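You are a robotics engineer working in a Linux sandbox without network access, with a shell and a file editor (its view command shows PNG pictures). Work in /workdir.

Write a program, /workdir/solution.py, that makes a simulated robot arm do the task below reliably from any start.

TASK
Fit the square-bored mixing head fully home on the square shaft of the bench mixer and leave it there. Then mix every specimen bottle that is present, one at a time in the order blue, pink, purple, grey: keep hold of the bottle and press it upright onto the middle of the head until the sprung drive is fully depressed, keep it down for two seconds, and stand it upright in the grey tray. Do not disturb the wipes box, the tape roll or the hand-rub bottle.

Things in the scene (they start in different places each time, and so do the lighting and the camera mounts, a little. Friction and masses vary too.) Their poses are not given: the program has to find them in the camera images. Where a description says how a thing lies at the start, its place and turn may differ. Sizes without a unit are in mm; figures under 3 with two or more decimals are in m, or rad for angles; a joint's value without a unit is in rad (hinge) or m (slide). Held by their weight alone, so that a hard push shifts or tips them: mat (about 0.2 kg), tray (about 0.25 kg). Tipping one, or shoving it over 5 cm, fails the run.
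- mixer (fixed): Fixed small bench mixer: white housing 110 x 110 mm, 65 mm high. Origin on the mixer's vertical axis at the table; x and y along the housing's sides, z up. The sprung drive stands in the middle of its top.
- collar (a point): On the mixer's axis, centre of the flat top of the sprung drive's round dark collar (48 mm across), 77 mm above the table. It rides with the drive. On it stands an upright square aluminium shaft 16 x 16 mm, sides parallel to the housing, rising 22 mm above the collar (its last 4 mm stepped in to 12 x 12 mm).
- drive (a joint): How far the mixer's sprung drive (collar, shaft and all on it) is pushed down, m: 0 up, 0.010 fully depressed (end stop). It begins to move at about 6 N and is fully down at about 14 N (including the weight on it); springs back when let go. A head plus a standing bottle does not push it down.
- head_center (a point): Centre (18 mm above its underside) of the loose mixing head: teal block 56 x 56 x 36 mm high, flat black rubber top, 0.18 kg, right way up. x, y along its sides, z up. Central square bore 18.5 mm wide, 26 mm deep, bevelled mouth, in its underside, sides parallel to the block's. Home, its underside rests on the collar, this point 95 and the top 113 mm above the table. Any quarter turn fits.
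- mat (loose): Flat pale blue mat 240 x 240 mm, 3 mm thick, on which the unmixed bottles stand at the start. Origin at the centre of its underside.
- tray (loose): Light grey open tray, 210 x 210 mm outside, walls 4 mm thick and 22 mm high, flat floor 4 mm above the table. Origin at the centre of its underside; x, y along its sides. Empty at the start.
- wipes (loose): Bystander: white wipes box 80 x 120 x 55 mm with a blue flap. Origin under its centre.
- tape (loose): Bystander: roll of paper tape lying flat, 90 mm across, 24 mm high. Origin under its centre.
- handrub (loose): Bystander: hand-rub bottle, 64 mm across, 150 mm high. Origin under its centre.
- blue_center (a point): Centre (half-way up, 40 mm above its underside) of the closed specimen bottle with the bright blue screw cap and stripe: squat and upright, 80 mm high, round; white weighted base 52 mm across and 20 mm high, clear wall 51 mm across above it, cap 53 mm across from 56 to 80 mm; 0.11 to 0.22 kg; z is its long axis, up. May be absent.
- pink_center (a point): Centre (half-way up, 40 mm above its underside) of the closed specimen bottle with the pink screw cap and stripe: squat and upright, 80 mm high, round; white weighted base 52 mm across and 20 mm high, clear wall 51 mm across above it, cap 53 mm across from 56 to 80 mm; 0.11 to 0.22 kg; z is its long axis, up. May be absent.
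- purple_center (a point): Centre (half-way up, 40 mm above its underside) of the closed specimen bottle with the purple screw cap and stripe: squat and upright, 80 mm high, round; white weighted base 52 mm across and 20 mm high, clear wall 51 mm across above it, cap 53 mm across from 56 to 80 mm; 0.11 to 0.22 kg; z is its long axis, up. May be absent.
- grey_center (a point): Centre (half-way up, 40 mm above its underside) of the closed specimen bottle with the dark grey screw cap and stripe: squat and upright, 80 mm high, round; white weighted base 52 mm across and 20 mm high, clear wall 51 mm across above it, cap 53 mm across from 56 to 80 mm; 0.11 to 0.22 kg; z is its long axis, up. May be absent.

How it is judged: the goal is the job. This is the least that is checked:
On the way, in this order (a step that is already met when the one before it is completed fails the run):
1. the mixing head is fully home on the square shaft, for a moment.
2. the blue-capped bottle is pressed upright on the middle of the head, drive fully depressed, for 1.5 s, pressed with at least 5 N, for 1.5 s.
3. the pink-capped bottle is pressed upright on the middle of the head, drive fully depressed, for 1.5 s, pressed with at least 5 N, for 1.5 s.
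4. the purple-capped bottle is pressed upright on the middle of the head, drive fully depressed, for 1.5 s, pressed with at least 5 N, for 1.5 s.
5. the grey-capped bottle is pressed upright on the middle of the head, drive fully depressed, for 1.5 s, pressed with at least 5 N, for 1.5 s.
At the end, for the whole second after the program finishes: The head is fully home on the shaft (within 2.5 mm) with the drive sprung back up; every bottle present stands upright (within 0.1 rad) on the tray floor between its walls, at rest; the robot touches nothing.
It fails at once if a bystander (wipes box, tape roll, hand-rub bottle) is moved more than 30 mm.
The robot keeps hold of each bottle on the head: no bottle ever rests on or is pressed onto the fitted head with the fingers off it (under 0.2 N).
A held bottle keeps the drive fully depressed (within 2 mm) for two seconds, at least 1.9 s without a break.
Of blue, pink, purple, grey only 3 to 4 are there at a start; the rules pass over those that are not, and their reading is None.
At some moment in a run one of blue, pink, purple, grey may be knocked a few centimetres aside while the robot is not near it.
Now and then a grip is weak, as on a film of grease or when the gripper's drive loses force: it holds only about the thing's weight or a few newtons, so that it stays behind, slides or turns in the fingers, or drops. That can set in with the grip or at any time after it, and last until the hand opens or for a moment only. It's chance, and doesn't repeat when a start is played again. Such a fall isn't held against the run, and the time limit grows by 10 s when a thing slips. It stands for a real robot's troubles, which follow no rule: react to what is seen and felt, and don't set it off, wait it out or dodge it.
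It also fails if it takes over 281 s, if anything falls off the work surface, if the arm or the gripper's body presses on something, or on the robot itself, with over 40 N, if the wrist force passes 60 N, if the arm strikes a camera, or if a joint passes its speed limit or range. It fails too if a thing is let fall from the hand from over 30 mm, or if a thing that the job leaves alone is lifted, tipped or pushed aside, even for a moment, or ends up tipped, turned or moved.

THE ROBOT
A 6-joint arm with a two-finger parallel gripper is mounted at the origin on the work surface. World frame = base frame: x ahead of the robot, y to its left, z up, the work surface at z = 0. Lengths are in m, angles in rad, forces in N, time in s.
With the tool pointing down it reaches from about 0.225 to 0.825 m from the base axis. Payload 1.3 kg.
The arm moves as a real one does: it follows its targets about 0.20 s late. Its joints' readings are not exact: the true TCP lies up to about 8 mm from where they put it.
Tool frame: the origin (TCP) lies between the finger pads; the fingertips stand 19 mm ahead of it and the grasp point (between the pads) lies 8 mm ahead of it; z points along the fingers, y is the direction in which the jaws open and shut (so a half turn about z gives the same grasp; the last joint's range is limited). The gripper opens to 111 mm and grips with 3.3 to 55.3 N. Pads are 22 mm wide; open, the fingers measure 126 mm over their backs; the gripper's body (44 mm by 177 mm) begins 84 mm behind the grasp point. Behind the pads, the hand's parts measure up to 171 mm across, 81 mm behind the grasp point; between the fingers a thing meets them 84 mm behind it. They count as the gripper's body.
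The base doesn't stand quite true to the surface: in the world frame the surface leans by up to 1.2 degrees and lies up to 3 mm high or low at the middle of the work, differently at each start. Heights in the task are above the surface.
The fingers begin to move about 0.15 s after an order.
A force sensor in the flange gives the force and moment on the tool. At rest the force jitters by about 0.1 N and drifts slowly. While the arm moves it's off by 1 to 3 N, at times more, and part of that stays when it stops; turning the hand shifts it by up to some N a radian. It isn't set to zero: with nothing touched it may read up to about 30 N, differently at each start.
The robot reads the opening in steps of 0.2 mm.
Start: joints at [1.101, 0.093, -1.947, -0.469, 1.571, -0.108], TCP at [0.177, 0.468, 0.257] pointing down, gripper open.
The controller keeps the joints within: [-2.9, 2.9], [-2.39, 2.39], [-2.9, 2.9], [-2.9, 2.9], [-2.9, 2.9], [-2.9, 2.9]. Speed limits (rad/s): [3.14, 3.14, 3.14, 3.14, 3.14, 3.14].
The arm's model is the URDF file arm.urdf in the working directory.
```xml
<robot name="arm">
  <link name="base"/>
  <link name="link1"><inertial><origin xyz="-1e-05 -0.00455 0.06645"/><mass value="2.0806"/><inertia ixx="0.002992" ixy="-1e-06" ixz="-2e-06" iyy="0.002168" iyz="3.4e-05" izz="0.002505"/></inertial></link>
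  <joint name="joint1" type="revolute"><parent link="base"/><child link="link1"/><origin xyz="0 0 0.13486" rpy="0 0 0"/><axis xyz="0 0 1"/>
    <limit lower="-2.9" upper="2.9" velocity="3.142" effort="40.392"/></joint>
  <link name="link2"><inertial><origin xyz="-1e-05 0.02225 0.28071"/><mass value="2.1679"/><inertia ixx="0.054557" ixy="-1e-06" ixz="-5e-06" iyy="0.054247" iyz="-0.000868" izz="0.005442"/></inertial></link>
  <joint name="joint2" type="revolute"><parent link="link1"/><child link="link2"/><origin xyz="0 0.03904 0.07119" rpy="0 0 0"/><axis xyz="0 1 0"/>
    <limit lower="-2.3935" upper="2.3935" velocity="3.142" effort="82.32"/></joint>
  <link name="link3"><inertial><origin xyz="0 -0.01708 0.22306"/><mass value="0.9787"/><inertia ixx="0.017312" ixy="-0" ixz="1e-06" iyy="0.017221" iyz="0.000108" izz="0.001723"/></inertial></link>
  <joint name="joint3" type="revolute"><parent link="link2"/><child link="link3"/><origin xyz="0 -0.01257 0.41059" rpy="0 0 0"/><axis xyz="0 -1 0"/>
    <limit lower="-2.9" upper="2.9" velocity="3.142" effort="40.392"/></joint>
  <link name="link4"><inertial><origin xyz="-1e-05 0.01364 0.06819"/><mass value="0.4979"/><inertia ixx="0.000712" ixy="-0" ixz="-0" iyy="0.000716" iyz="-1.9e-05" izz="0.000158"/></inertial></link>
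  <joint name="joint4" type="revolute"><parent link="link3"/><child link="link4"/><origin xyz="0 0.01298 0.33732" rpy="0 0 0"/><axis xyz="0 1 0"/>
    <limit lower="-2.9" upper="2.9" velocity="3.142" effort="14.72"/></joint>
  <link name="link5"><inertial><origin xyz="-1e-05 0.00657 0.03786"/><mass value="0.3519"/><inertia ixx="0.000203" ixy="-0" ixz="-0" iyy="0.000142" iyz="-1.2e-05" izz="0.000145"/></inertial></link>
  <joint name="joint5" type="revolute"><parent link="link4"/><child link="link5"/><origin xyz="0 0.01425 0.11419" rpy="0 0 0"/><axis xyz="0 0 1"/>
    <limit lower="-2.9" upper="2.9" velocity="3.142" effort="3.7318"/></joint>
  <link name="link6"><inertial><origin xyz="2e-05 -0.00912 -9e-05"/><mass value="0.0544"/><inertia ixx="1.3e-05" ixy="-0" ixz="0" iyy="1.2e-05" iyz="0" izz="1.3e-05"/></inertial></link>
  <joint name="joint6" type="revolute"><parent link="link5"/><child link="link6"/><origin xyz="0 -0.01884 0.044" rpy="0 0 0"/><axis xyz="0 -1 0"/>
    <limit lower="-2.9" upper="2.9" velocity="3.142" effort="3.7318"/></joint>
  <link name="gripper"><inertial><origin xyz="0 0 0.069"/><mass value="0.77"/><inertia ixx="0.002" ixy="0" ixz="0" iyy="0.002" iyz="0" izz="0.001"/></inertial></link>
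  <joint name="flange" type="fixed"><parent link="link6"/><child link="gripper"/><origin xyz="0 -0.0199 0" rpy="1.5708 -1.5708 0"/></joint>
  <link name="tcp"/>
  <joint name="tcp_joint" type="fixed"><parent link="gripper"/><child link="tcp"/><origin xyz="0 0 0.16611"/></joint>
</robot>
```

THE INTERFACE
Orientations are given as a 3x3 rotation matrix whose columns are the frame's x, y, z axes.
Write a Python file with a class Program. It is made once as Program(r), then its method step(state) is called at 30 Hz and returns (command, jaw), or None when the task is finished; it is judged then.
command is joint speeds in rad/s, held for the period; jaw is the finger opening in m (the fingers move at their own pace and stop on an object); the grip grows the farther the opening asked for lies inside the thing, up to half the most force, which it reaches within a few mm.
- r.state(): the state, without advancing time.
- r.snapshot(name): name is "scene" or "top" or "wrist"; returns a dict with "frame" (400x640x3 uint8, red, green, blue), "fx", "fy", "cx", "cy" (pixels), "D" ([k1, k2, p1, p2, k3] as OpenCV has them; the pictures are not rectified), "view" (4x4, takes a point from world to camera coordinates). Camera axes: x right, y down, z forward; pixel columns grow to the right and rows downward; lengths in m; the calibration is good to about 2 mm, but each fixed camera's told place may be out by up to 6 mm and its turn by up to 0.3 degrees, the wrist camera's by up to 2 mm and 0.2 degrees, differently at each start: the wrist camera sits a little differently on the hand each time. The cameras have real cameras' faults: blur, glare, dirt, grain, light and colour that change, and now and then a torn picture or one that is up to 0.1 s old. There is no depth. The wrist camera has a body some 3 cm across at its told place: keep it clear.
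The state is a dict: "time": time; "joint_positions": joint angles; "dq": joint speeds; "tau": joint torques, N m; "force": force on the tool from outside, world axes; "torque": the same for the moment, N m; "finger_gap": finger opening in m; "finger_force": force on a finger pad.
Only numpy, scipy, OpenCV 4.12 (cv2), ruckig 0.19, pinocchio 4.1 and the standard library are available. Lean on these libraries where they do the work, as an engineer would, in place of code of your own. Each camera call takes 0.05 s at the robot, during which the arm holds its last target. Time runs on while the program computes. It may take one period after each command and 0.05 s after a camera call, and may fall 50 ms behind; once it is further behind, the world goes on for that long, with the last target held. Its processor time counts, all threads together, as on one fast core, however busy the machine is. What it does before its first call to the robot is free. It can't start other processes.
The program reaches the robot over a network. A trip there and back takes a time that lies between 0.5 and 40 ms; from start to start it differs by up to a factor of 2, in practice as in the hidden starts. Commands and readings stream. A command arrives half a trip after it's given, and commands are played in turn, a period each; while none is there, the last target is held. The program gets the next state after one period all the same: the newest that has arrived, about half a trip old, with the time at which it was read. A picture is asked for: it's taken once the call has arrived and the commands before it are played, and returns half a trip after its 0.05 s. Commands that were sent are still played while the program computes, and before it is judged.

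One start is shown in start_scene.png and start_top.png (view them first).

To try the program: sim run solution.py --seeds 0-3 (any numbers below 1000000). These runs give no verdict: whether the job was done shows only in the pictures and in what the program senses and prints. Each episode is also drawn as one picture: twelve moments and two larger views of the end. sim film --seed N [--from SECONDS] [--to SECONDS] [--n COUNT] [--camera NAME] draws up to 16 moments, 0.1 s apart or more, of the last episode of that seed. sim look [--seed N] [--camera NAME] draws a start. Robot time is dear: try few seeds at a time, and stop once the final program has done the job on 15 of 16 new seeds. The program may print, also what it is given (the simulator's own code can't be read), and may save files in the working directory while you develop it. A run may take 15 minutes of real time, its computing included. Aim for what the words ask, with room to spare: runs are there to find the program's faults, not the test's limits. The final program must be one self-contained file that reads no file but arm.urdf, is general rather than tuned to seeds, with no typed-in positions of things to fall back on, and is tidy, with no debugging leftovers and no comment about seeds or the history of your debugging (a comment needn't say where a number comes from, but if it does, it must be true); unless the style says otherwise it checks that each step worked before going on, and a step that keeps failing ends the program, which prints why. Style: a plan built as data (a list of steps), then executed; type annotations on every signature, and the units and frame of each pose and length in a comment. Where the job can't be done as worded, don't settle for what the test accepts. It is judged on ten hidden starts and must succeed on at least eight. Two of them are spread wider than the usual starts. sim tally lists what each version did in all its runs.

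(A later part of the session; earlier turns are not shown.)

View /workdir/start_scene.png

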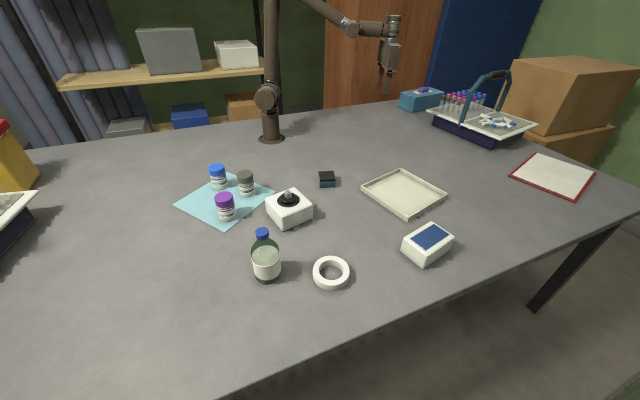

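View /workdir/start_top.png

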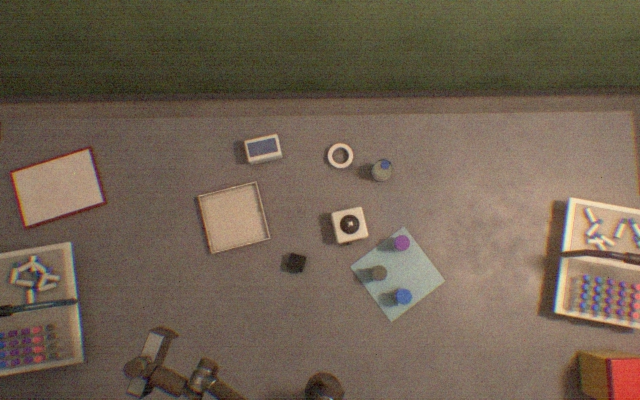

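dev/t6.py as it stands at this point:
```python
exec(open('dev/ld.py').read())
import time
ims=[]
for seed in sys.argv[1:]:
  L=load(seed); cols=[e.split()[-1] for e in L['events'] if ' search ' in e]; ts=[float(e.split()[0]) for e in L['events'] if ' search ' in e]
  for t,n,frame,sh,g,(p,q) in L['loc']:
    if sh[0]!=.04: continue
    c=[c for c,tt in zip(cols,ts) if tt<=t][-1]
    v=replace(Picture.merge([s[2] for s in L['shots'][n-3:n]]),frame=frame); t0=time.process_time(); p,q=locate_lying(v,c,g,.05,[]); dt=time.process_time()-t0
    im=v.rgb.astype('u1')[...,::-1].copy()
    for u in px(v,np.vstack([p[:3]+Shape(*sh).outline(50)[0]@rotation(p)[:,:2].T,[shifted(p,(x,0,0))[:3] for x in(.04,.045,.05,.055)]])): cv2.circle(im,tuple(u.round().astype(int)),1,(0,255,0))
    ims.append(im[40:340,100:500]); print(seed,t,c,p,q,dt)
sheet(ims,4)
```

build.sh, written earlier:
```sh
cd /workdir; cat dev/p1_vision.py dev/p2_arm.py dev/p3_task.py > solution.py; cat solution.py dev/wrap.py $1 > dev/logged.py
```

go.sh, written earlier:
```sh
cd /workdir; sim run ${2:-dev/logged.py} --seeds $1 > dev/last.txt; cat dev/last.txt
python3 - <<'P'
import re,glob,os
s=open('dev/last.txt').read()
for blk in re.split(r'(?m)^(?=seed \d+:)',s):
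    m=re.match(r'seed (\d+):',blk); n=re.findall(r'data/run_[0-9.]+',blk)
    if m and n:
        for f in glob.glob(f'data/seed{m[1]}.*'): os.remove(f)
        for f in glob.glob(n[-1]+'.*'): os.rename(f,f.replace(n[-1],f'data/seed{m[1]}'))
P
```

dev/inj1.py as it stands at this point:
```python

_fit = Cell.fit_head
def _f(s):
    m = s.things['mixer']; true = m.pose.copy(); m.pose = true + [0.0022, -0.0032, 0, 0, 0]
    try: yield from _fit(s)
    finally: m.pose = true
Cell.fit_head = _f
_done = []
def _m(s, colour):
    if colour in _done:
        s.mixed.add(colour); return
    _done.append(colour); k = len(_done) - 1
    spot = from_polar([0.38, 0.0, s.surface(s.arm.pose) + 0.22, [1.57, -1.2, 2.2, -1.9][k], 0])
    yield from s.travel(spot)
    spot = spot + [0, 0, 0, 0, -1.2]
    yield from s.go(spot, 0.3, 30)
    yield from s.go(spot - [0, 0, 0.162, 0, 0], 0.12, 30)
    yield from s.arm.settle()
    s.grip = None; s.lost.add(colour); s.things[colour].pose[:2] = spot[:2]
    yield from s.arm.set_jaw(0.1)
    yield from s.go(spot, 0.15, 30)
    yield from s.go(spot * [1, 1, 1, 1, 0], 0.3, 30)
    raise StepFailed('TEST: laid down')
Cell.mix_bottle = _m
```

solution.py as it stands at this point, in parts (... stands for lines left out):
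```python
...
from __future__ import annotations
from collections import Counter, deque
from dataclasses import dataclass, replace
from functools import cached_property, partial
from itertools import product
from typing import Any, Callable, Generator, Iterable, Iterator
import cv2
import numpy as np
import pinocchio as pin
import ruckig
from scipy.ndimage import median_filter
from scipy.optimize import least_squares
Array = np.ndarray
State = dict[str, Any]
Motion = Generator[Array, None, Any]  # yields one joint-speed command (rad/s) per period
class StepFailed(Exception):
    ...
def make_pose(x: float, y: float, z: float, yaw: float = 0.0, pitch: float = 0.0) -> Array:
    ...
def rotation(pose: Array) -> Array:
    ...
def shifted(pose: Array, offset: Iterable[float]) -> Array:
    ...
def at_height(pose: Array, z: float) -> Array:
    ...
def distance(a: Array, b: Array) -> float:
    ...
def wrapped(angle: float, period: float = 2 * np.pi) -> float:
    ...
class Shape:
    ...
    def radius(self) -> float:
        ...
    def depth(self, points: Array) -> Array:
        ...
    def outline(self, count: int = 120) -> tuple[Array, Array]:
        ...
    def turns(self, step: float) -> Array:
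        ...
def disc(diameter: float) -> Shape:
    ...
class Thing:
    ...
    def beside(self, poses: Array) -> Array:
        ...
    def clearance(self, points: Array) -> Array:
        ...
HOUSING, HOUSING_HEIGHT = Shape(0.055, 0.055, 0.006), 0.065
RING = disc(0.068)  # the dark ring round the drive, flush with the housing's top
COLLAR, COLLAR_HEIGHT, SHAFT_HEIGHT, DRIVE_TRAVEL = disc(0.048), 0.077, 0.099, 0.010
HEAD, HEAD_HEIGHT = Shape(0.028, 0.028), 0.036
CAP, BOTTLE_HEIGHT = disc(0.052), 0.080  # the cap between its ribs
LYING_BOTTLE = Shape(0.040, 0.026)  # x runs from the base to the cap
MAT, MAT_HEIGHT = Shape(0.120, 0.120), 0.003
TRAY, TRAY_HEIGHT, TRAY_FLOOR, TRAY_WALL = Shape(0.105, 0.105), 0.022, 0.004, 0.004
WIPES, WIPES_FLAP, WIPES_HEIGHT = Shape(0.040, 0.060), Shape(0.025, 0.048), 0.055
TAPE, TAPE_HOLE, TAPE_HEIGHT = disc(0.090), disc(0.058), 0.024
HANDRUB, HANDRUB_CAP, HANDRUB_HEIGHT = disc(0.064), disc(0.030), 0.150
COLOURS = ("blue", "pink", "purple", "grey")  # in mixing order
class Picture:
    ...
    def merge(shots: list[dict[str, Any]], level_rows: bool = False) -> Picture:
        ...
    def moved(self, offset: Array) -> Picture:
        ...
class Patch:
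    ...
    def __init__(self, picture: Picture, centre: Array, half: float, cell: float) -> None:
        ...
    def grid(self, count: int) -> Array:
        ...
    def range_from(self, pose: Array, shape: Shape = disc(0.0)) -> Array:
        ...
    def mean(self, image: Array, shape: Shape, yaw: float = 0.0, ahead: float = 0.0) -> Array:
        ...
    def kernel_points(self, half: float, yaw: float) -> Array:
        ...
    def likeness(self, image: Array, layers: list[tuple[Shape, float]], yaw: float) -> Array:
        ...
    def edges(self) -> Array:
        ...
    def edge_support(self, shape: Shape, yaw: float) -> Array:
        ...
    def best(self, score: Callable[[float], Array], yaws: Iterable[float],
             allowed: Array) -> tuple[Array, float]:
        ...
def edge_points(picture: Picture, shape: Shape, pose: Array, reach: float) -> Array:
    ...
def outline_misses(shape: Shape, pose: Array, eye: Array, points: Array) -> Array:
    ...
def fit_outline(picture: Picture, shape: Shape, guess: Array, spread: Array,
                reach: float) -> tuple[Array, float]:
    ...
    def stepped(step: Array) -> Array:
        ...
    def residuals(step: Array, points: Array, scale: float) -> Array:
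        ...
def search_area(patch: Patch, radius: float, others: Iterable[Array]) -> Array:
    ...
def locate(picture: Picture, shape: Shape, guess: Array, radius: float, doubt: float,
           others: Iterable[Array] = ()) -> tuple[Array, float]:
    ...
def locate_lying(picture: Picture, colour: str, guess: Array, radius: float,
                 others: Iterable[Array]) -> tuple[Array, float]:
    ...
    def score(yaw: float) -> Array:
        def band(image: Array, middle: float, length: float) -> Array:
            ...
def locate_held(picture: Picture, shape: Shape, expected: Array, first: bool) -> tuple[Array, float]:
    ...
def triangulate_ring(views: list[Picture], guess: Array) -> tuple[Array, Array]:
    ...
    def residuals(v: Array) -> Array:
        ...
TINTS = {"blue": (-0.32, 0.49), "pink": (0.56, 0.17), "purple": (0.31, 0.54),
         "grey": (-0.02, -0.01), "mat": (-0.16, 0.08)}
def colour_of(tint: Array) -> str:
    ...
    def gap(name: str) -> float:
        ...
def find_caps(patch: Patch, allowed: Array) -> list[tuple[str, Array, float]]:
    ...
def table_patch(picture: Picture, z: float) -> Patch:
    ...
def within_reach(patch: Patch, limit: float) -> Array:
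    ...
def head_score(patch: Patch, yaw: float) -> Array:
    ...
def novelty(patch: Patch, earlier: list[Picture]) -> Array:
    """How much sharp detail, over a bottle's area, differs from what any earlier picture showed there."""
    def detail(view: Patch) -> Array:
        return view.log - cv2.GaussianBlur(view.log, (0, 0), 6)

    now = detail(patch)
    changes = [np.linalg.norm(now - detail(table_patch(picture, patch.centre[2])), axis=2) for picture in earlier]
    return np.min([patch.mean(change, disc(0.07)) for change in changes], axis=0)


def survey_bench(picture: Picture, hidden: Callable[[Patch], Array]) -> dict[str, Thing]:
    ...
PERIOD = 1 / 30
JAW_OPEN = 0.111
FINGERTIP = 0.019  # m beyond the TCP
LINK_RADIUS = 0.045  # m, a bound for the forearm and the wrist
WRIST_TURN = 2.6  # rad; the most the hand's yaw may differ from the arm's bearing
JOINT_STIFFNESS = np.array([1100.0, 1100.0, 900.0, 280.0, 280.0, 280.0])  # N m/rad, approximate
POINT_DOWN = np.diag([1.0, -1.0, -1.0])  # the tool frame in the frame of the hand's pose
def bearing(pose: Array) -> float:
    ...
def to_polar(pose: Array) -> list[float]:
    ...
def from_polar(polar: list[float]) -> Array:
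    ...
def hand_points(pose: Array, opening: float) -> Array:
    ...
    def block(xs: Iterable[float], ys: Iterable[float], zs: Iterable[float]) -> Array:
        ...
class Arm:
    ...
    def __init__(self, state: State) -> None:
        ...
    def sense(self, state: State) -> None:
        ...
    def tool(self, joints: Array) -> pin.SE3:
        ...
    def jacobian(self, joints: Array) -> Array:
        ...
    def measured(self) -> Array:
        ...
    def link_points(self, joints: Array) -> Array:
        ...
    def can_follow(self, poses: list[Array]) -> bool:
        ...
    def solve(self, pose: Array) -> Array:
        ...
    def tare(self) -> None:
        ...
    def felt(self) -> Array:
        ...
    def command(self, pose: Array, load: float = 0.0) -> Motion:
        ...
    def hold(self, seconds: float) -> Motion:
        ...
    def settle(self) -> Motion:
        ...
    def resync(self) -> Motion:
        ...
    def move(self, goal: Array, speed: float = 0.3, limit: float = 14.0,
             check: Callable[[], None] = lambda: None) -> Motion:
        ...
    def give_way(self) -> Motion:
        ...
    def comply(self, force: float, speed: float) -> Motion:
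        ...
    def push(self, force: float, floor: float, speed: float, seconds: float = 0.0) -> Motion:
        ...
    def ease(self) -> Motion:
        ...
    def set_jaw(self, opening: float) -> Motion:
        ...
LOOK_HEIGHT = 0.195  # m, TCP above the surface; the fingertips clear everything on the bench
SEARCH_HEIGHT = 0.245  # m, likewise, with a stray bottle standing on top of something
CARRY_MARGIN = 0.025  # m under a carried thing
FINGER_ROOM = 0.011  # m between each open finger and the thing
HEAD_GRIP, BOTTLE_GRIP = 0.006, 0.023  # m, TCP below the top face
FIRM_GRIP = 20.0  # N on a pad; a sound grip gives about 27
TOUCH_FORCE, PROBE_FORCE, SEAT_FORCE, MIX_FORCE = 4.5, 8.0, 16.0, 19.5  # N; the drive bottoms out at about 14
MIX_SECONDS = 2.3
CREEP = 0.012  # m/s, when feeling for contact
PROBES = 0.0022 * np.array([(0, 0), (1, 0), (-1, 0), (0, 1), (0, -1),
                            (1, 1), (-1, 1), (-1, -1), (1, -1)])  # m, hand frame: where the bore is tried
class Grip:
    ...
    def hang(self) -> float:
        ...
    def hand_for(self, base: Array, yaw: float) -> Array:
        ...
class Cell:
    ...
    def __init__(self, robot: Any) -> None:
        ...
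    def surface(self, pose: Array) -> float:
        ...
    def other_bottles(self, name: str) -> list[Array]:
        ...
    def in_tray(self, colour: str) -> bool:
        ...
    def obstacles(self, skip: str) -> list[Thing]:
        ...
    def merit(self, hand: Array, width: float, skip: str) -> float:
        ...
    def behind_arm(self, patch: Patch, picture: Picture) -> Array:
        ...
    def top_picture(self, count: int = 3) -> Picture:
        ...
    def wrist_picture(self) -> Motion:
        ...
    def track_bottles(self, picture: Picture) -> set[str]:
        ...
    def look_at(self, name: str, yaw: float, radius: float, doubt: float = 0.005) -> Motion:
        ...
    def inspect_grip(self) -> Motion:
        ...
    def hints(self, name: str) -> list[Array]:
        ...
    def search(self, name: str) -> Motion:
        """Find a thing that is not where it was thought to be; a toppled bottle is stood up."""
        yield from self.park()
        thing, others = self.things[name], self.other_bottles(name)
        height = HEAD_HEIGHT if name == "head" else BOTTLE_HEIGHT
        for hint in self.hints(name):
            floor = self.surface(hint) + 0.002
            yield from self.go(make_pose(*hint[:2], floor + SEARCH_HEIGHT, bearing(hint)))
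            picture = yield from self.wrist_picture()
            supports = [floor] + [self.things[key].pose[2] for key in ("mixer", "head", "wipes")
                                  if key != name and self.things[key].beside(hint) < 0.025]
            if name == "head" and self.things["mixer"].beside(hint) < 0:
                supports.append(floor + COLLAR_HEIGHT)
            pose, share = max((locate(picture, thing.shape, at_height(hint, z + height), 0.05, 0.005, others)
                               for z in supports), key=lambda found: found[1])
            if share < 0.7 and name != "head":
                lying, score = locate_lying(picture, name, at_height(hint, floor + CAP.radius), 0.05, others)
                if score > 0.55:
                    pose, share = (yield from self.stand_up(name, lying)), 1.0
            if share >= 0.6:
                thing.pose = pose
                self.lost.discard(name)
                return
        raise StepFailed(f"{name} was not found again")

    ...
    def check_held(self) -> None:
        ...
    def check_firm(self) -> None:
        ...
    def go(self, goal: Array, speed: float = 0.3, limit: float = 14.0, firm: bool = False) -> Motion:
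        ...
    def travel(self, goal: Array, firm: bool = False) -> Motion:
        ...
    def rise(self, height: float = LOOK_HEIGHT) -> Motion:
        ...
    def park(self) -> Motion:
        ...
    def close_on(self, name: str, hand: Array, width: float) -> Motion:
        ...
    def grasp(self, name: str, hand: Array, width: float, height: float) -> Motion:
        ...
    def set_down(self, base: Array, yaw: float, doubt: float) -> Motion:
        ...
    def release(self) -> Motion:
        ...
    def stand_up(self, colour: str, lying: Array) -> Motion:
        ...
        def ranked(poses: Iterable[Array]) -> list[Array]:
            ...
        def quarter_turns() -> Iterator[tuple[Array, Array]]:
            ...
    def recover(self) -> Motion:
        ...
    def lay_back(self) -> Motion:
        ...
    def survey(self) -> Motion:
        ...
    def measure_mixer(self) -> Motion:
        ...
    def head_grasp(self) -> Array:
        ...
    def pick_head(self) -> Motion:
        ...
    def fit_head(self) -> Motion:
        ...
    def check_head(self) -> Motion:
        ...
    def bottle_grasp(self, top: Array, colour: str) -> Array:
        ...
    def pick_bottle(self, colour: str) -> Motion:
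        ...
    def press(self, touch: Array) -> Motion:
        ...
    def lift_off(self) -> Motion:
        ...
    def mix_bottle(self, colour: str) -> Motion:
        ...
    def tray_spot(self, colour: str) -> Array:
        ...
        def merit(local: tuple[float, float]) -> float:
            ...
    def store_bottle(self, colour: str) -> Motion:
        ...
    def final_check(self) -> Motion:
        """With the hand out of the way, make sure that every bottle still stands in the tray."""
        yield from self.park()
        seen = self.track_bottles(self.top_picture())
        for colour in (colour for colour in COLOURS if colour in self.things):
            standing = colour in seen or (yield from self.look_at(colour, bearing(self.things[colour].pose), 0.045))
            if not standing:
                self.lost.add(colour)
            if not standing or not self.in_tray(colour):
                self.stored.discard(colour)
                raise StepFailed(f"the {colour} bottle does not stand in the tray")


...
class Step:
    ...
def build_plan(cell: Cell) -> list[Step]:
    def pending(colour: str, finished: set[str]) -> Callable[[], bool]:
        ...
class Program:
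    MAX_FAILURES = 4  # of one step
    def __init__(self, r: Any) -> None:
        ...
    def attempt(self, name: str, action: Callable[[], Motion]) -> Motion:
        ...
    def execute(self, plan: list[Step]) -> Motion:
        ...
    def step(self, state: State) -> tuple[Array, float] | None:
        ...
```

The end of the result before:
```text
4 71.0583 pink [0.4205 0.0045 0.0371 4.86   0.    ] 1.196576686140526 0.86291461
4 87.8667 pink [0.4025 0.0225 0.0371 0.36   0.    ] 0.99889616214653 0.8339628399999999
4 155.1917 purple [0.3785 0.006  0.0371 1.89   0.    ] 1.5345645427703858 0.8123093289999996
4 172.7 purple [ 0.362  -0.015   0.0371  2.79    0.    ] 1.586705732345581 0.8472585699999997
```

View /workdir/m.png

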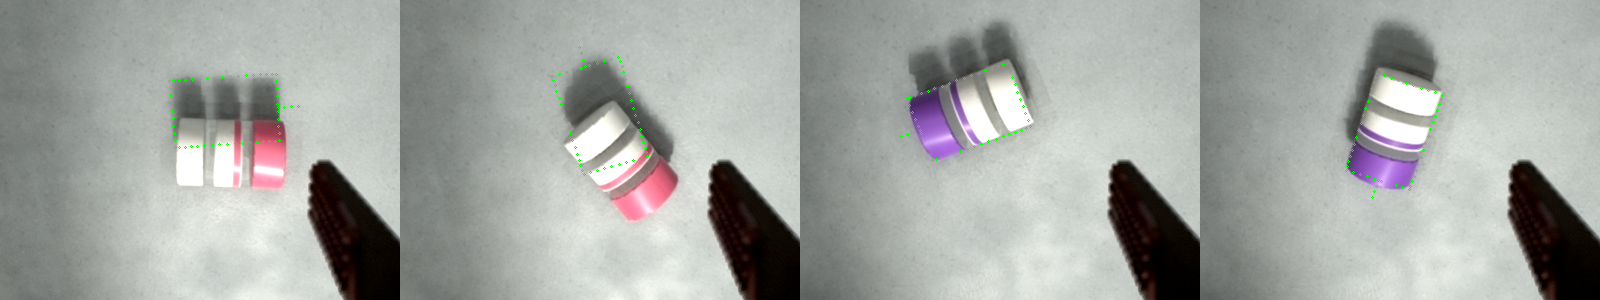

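```bash
cd /workdir; python3 - <<'E'
exec(open('dev/ed.py').read())
sub(V,'''    changes = [np.linalg.norm(now - detail(table_patch(picture, patch.centre[2])), axis=2) for picture in earlier]
    return np.min([patch.mean(change, disc(0.07)) for change in changes], axis=0)''','''    changes = [now] + [now - detail(table_patch(picture, patch.centre[2])) for picture in earlier]
    return np.min([patch.mean(np.linalg.norm(change, axis=2), disc(0.07)) for change in changes], axis=0)''')
sub(T,'''                lying, score = locate_lying(picture, name, at_height(hint, floor + CAP.radius), 0.05, others)
                if score > 0.55:
                    pose, share = (yield from self.stand_up(name, lying)), 1.0
''','''                lying, score = locate_lying(picture, name, at_height(hint, floor + CAP.radius), 0.07, others)
                if score > 0.7:
                    yield from self.go(make_pose(*lying[:2], floor + LOOK_HEIGHT, bearing(lying)))
                    lying, score = locate_lying((yield from self.wrist_picture()), name, lying, 0.04, others)
                if score > 0.9:
                    pose, share = (yield from self.stand_up(name, lying)), 1.0
''')
sub(T,'''            standing = colour in seen or (yield from self.look_at(colour, bearing(self.things[colour].pose), 0.045))
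            if not standing:
                self.lost.add(colour)
            if not standing or not self.in_tray(colour):
''','''            if colour not in seen:
                print(f"The top camera does not confirm the {colour} cap; only its outline can be checked.")
                if not (yield from self.look_at(colour, bearing(self.things[colour].pose), 0.045)):
                    self.lost.add(colour)
            if colour in self.lost or not self.in_tray(colour):
''')
sub('dev/t6.py',"g,.05,[]","g,.07,[]")
sub('dev/inj1.py',"[1.57, -1.2, 2.2, -1.9][k]","[-1.57, 1.3, -1.2, 1.7][k]")
sub('dev/inj1.py',"if colour in _done:","if colour in _done or (colour == 'purple' and 'grey' in s.things) or (colour == 'blue' and 'grey' not in s.things):")
E
sh dev/build.sh dev/inj1.py; python3 dev/t6.py 4;  time sh dev/go.sh 0,2; for s in 0 2; do grep -v "locate_held\|inspect" data/seed$s.txt | cut -c1-150; done; python3 dev/t6.py 0 2
```

View /workdir/m.png

```text
4 71.0583 pink [ 0.3875 -0.003   0.0371  4.77    0.    ] 1.4384691447767495 0.93406824
4 87.8667 pink [0.3665 0.003  0.0371 3.96   0.    ] 1.505266298722208 0.9561108890000001
4 155.1917 purple [0.3785 0.006  0.0371 1.89   0.    ] 1.536127495765686 0.9522954299999999
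4 172.7 purple [ 0.362  -0.015   0.0371  2.79    0.    ] 1.5875165939331055 0.9183781700000004
seed 0: ran (210.62 s, 15.64 s of it while the program computed)
  peaks (forces smoothed over 0.04 s; joint_speed as a share of its limit): {'wrist_N': 18.97, 'joint_speed': 0.39}
  printed:
    29.8 s, fit the head: the head slid in the fingers
    88.5 s, pick blue: the grip on blue has gone weak
    133.0 s, mix pink: TEST: laid down
    151.5 s, pick pink: the fingers did not close on pink
    172.0 s, pick pink: the fingers did not close on pink
    190.6 s, pick pink: the hand ran into something
    208.0 s, pick pink: the hand ran into something
    Stopped: 'pick pink' keeps failing.
    data/run_1799224045.75
seed 2: ran (255.25 s, 12.72 s of it while the program computed)
  peaks (forces smoothed over 0.04 s; joint_speed as a share of its limit): {'wrist_N': 11.68, 'joint_speed': 0.5}
  printed:
    25.4 s, pick the head: head slid in the fingers
    38.4 s, pick the head: the grip on head has gone weak
    108.1 s, mix blue: TEST: laid down
    201.1 s, mix grey: TEST: laid down
    Done: the head is fitted; mixed and stored: blue, purple, grey
    data/run_1799224064.29
seed 0 drawn, picture: /workdir/pics/film_14_0.png
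seed 2 drawn, picture: /workdir/pics/film_14_2.png
2 run
   0.0 survey
  14.4     locate 0.034 guess [0.656 0.057 0.065 0.42 ] -> [0.6527 0.0496 0.0699 0.42  ] 1.0
  14.4     locate 0.034 guess [0.656 0.057 0.065 0.42 ] -> [0.655  0.0556 0.0702 0.42  ] 1.0
  14.4     locate 0.034 guess [0.656 0.057 0.065 0.42 ] -> [0.656  0.0555 0.0718 0.42  ] 1.0
  14.4 measure_mixer (array([0.6539, 0.0528, 0.0771, 0.4292, 0.    ]), 'top', array([-0.0021, -0.0042,  0.0121]), 'wrist', array([ 0.0008, -0.0011]), 
  14.4 pick_head
  18.4     locate 0.028 guess [ 0.5249 -0.0462  0.0481  0.7   ] -> [ 0.5287 -0.0434  0.0475  0.7434] 1.0
  18.4 grasp head [ 0.5287 -0.0434  0.0415  5.4558  0.    ] 0.056 0.036
  25.5 fit_head
  29.8 recover
  29.8 set_down [ 0.5287 -0.0434  0.0115  0.7434  0.    ] 5.455832614663834 0.008
  35.8 push True [4.5    0.0454 0.012 ] at [ 0.5295 -0.0444  0.0566 -0.8273 -0.004 ] felt [-1.8  0.3  4. ]
  35.8 release
  37.8 pick_head
  40.2     locate 0.028 guess [ 0.5294 -0.0442  0.0454 -0.8267] -> [ 0.5326 -0.0441  0.0454  0.7408] 1.0
  40.2 grasp head [ 0.5326 -0.0441  0.0394  5.4532  0.    ] 0.056 0.036
  47.1 fit_head
  54.2 push True [8.     0.1261 0.012  0.2   ] at [0.6556 0.0498 0.1327 0.424  0.0047] felt [4.7 0.5 8.1]
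  57.4 push True [8.     0.1261 0.012  0.2   ] at [ 0.6585  0.0511  0.1321  0.4253 -0.0033] felt [3.4 1.3 7.6]
  60.1 push True [8.     0.1261 0.012  0.2   ] at [ 0.6548  0.0493  0.1322  0.4193 -0.0001] felt [3.2 1.4 6.9]
  64.4 push True [8.     0.1261 0.012  0.2   ] at [0.6559 0.0498 0.1332 0.4279 0.0115] felt [-5.9 -1.1  7.5]
  66.8 push True [8.     0.1261 0.012  0.2   ] at [ 0.6593  0.0471  0.1359  0.4131 -0.0043] felt [1.8 0.3 7.2]
  70.1 push True [8.     0.1261 0.012  0.2   ] at [0.6573 0.0527 0.1317 0.4416 0.0033] felt [5.1 0.8 7.9]
  72.5 push False [8.     0.1261 0.012  0.2   ] at [0.6555 0.0521 0.1261 0.4308 0.0058] felt [-0.1  1.   0.3]
  75.6 push True [16.      0.1001  0.012   0.3   ] at [ 0.6555  0.0522  0.1085  0.4304 -0.0033] felt [-4.3  3.  15. ]
  77.6 ease at [0.6538 0.0515 0.1179 0.4379 0.0067] felt [4.7 2.5 4.5]
  78.1 release
  80.2 check_head
  80.9     locate 0.028 guess [0.6532 0.0516 0.125  0.424 ] -> [0.6537 0.0501 0.1232 0.4317] 0.81
  80.9 pick_bottle blue
  83.5     locate 0.026 guess [0.383  0.192  0.0951 0.    ] -> [0.3851 0.1947 0.0935 0.    ] 0.82
  83.5 grasp blue [0.3851 0.1947 0.0705 0.4682 0.    ] 0.052 0.08
  88.5 recover
  88.5 set_down [0.3851 0.1947 0.0135 0.     0.    ] 0.46821300971326457 0.008
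  91.2 push True [4.5    0.0575 0.012 ] at [0.3848 0.1944 0.0668 0.4685 0.0015] felt [0.4 0.6 4.2]
  91.2 release
  93.2 pick_bottle blue
  94.2     locate 0.026 guess [0.3841 0.194  0.0892 0.4686] -> [0.3859 0.1938 0.0904 0.4686] 0.86
  94.2 grasp blue [0.3859 0.1938 0.0674 0.4653 0.    ] 0.052 0.08
 100.2 store_bottle blue
 100.2 set_down [ 0.5312 -0.39    0.0161  0.14    0.    ] -0.6333937274618675 0.016
 108.1 push True [4.5    0.0521 0.012 ] at [ 0.5318 -0.3912  0.0638 -0.6337 -0.0044] felt [-1.4  0.2  4.4]
 108.1 release
 110.7     locate 0.026 guess [ 0.5319 -0.3913  0.0867 -0.6334] -> [ 0.5322 -0.3919  0.0865 -0.6334] 1.0
 110.7 pick_bottle pink
 114.4     locate 0.026 guess [0.488  0.261  0.0951 0.    ] -> [0.4913 0.2607 0.0928 0.    ] 0.76
 114.4 grasp pink [0.4913 0.2607 0.0698 0.488  0.    ] 0.052 0.08
 133.0 recover
 133.0 pick_bottle pink
 133.0 search pink
 137.2 hints [ 0.386 -0.03 ] [0.38 0.  ] [0.389 0.042]
 141.4     locate 0.026 guess [ 0.386  -0.03    0.0941  0.    ] -> [ 0.4105 -0.0479  0.0919  0.    ] 0.45
 141.4     <lambda> 0.04 guess [ 0.386  -0.03    0.0401  0.    ] -> [0.3995 0.0015 0.0401 1.44  ] 1.16
 143.9     <lambda> 0.04 guess [0.3995 0.0015 0.0401 1.44  ] -> [0.3997 0.003  0.0401 1.44  ] 1.26
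 143.9 stand_up pink [0.3997 0.003  0.0401 1.44   0.    ]
 151.5 recover
 153.3 pick_bottle pink
 153.3 search pink
 157.5 hints [ 0.386 -0.036] [0.38 0.  ] [0.434 0.015]
 161.8     locate 0.026 guess [ 0.386  -0.036   0.0941  0.    ] -> [ 0.4105 -0.0042  0.0903  0.    ] 0.45
 161.8     <lambda> 0.04 guess [ 0.386  -0.036   0.0401  0.    ] -> [ 0.4085 -0.0165  0.0401  0.99  ] 1.29
 164.4     <lambda> 0.04 guess [ 0.4085 -0.0165  0.0401  0.99  ] -> [ 0.4106 -0.0161  0.0401  1.08  ] 1.33
 164.4 stand_up pink [ 0.4106 -0.0161  0.0401  1.08    0.    ]
 172.0 recover
 174.0 pick_bottle pink
 174.0 search pink
 178.3 hints [ 0.383 -0.051] [0.38 0.  ] [0.53  0.177]
 182.1     locate 0.026 guess [ 0.383  -0.051   0.0941  0.    ] -> [ 0.4075 -0.0458  0.0915  0.    ] 0.53
 182.1     <lambda> 0.04 guess [ 0.383  -0.051   0.0401  0.    ] -> [ 0.398  -0.0675  0.0401  0.27  ] 1.14
 184.7     <lambda> 0.04 guess [ 0.398  -0.0675  0.0401  0.27  ] -> [ 0.397  -0.0693  0.0401  0.27  ] 1.14
 184.7 stand_up pink [ 0.397  -0.0693  0.0401  0.27    0.    ]
 190.6 recover
 191.7 pick_bottle pink
 191.7 search pink
 195.7 hints [ 0.38  -0.051] [0.38 0.  ] [ 0.446 -0.075]
 199.5     locate 0.026 guess [ 0.38   -0.051   0.0941  0.    ] -> [ 0.4131 -0.0635  0.0962  0.    ] 0.39
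 199.5     <lambda> 0.04 guess [ 0.38   -0.051   0.0401  0.    ] -> [ 0.395  -0.069   0.0401  0.27  ] 1.16
 202.1     <lambda> 0.04 guess [ 0.395  -0.069   0.0401  0.27  ] -> [ 0.3968 -0.07    0.0401  0.27  ] 1.14
 202.1 stand_up pink [ 0.3968 -0.07    0.0401  0.27    0.    ]
 208.0 recover
   0.0 survey
  14.4     locate 0.034 guess [ 0.674 -0.105  0.065  1.47 ] -> [ 0.6693 -0.1099  0.0668  1.47  ] 1.0
  14.4     locate 0.034 guess [ 0.674 -0.105  0.065  1.47 ] -> [ 0.6718 -0.1056  0.0679  1.47  ] 1.0
  14.4     locate 0.034 guess [ 0.674 -0.105  0.065  1.47 ] -> [ 0.6721 -0.1058  0.0688  1.47  ] 1.0
  14.4 measure_mixer (array([ 0.6706, -0.1076,  0.0709,  1.489 ,  0.    ]), 'top', array([-0.0034, -0.0026,  0.0059]), 'wrist', array([ 0.0006, -0.001
  14.4 pick_head
  18.4     locate 0.028 guess [0.5926 0.0124 0.0419 0.84  ] -> [0.593  0.0128 0.0416 2.4088] 0.99
  18.4 grasp head [0.593  0.0128 0.0356 5.5504 0.    ] 0.056 0.036
  25.4 recover
  25.4 set_down [0.593  0.0128 0.0056 2.4088 0.    ] 5.550390775195504 0.008
  27.9 push True [4.5    0.0284 0.012 ] at [ 0.5951  0.0116  0.042  -0.7192 -0.0059] felt [-2.6 -0.3  4.8]
  27.9 release
  30.0 pick_head
  32.3     locate 0.028 guess [ 0.5948  0.0117  0.042  -0.7221] -> [0.5954 0.0115 0.0417 0.8424] 0.99
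  32.3 grasp head [0.5954 0.0115 0.0357 5.5548 0.    ] 0.056 0.036
  38.4 recover
  38.4 set_down [0.5954 0.0115 0.0057 0.8424 0.    ] 5.554813197469094 0.008
  41.0 push True [4.5    0.0267 0.012 ] at [ 0.5978  0.0101  0.0357 -0.7138 -0.0068] felt [-1.4  0.8  4.7]
  41.1 release
  43.2 pick_head
  45.5     locate 0.028 guess [ 0.5975  0.0104  0.0416 -0.7168] -> [0.5975 0.0105 0.0413 0.8503] 0.99
  45.5 grasp head [0.5975 0.0105 0.0353 5.5627 0.    ] 0.056 0.036
  52.6 fit_head
  59.5 push True [8.     0.1199 0.012  0.2   ] at [ 0.6727 -0.1115  0.1267 -0.0923  0.0034] felt [ 4.8 -2.   7.5]
  61.9 push True [8.     0.1199 0.012  0.2   ] at [ 0.6772 -0.1153  0.1294 -0.1002 -0.0092] felt [ 4.8 -0.9  9.4]
  64.8 push True [8.     0.1199 0.012  0.2   ] at [ 0.6708 -0.1114  0.1265 -0.0898  0.0021] felt [ 2.4 -0.9  8. ]
  67.7 push True [8.     0.1199 0.012  0.2   ] at [ 0.6742 -0.1089  0.1257 -0.0809 -0.0034] felt [ 2.3 -1.1  8.1]
  71.8 push True [8.     0.1199 0.012  0.2   ] at [ 0.6725 -0.1098  0.1225 -0.0802 -0.0043] felt [-3.1  4.8  7.1]
  76.1 push True [8.     0.1199 0.012  0.2   ] at [ 0.6739 -0.1114  0.1244 -0.0818 -0.0117] felt [1.  0.8 9.3]
  78.6 push False [8.     0.1199 0.012  0.2   ] at [ 0.6709 -0.109   0.1199 -0.0814  0.0012] felt [ 0.2 -0.9  0.4]
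  81.5 push True [16.      0.0939  0.012   0.3   ] at [ 0.6714 -0.109   0.1016 -0.0816  0.001 ] felt [-0.3 -0.1 15.2]
  83.3 ease at [ 0.6701 -0.109   0.1117 -0.0712  0.0122] felt [ 5.9 -0.7  4.4]
  83.7 release
  85.8 check_head
  86.8     locate 0.028 guess [ 0.6698 -0.1088  0.1181 -0.0836] -> [ 0.6704 -0.1101  0.1203 -0.0784] 0.77
  86.8 pick_bottle blue
  89.8     locate 0.026 guess [0.53   0.261  0.0889 0.    ] -> [0.5287 0.2617 0.0877 0.    ] 0.92
  89.8 grasp blue [0.5287 0.2617 0.0647 0.4596 0.    ] 0.052 0.08
 108.1 recover
 108.1 pick_bottle blue
 108.1 search blue
 112.2 hints [ 0.383 -0.012] [0.38 0.  ] [ 0.674 -0.126]
 116.4     locate 0.026 guess [ 0.383  -0.012   0.0879  0.    ] -> [ 0.392  -0.0324  0.0877  0.    ] 0.38
 116.4     <lambda> 0.04 guess [ 0.383  -0.012   0.0339  0.    ] -> [0.389  0.0195 0.0339 1.53  ] 1.67
 118.9     <lambda> 0.04 guess [0.389  0.0195 0.0339 1.53  ] -> [0.3889 0.018  0.0339 1.53  ] 1.53
 118.9 stand_up blue [0.3889 0.018  0.0339 1.53   0.    ]
 136.2 push True [4.5   0.044 0.012] at [0.5176 0.1948 0.0625 0.3633 1.0218] felt [-0.8 -0.9  4.7]
 141.6     locate 0.026 guess [0.5128 0.1937 0.0889 0.    ] -> [0.5079 0.1896 0.0872 0.    ] 0.86
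 141.6 grasp blue [0.5079 0.1896 0.0642 0.3573 0.    ] 0.052 0.08
 147.4 store_bottle blue
 147.4 set_down [ 0.4737 -0.462   0.0099  1.26    0.    ] -0.7728993563924366 0.016
 156.4 push True [4.5    0.0459 0.012 ] at [ 0.4736 -0.4636  0.0572 -0.7733 -0.0041] felt [-0.6  2.1  3.9]
 156.4 release
 158.9     locate 0.026 guess [ 0.4738 -0.4638  0.0802 -0.7733] -> [ 0.4743 -0.4649  0.0814 -0.7733] 0.96
 158.9 pick_bottle purple
 162.6     locate 0.026 guess [0.464  0.138  0.0889 0.    ] -> [0.4616 0.1385 0.0863 0.    ] 0.95
 162.6 grasp purple [0.4616 0.1385 0.0633 0.2916 0.    ] 0.052 0.08
 168.5 store_bottle purple
 168.5 set_down [ 0.503  -0.3706  0.0002  1.26    0.    ] 0.4650741117259938 0.016
 175.7 push True [4.5    0.0362 0.012 ] at [ 0.5036 -0.372   0.0588  0.457   0.0017] felt [-0.5  1.   4. ]
 175.8 release
 178.3     locate 0.026 guess [ 0.5037 -0.3724  0.0817  0.4629] -> [ 0.5037 -0.3727  0.0827  0.4629] 0.88
 178.3 pick_bottle grey
 182.7     locate 0.026 guess [0.377  0.288  0.0889 0.    ] -> [0.3741 0.293  0.0883 0.    ] 0.92
 182.7 grasp grey [0.3741 0.293  0.0653 0.6644 0.    ] 0.052 0.08
 201.1 recover
 201.1 pick_bottle grey
 201.1 search grey
 205.2 hints [0.383 0.   ] [0.38 0.  ] [ 0.359 -0.066]
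 209.3     locate 0.026 guess [0.383  0.     0.0879 0.    ] -> [ 0.3914 -0.0203  0.0904  0.    ] 0.51
 209.3     <lambda> 0.04 guess [0.383  0.     0.0339 0.    ] -> [ 0.383  -0.0075  0.0339  4.5   ] 1.34
 211.8     <lambda> 0.04 guess [ 0.383  -0.0075  0.0339  4.5   ] -> [ 0.383  -0.0075  0.0339  4.5   ] 1.32
 211.8 stand_up grey [ 0.383  -0.0075  0.0339  4.5     0.    ]
 228.9 push True [4.5    0.0452 0.012 ] at [0.4702 0.142  0.0624 0.3072 0.7714] felt [-0.5 -0.7  4.6]
 234.0     locate 0.026 guess [0.4661 0.1416 0.0889 0.    ] -> [0.4606 0.1389 0.0862 0.    ] 0.93
 234.0 grasp grey [0.4606 0.1389 0.0632 0.2929 0.    ] 0.052 0.08
 239.8 store_bottle grey
 239.8 set_down [ 0.3823 -0.4326  0.0002  1.26    0.    ] -1.0471040914005925 0.016
 247.6 push True [4.5    0.0362 0.012 ] at [ 0.3823 -0.4339  0.0572 -1.0443 -0.004 ] felt [-1.2  1.   4.1]
 247.7 release
 250.2     locate 0.026 guess [ 0.3825 -0.4342  0.08   -1.0429] -> [ 0.3827 -0.4353  0.0809 -1.0429] 0.93
 250.2 final_check
0 141.425 pink [0.3995 0.0015 0.0401 1.44   0.    ] 1.1603016237511157 0.9905329199999999
0 143.9417 pink [0.3997 0.003  0.0401 1.44   0.    ] 1.2579326711729908 0.9748740599999999
0 161.7667 pink [ 0.4085 -0.0165  0.0401  0.99    0.    ] 1.2886616657389864 0.9450603889999996
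0 164.3667 pink [ 0.4106 -0.0161  0.0401  1.08    0.    ] 1.3286700145425456 0.95868924
0 182.1333 pink [ 0.398  -0.0675  0.0401  0.27    0.    ] 1.143557675420265 0.9518879
0 184.6583 pink [ 0.397  -0.0693  0.0401  0.27    0.    ] 1.1369566443159926 0.9565544289999997
0 199.5 pink [ 0.395  -0.069   0.0401  0.27    0.    ] 1.1561688305212727 0.9519705400000005
0 202.05 pink [ 0.3968 -0.07    0.0401  0.27    0.    ] 1.1372292588436625 0.9761945800000005
2 116.3583 blue [0.389  0.0195 0.0339 1.53   0.    ] 1.6745243549346924 1.00843929
2 118.8917 blue [0.3889 0.018  0.0339 1.53   0.    ] 1.5302850687140472 0.9687410190000012
2 209.2917 grey [ 0.383  -0.0075  0.0339  4.5     0.    ] 1.3402336835861206 1.0078229899999993
2 211.8333 grey [ 0.383  -0.0075  0.0339  4.5     0.    ] 1.3197239637374878 0.9884679700000003

real	3m14.780s
user	0m0.045s
sys	0m0.011s
```

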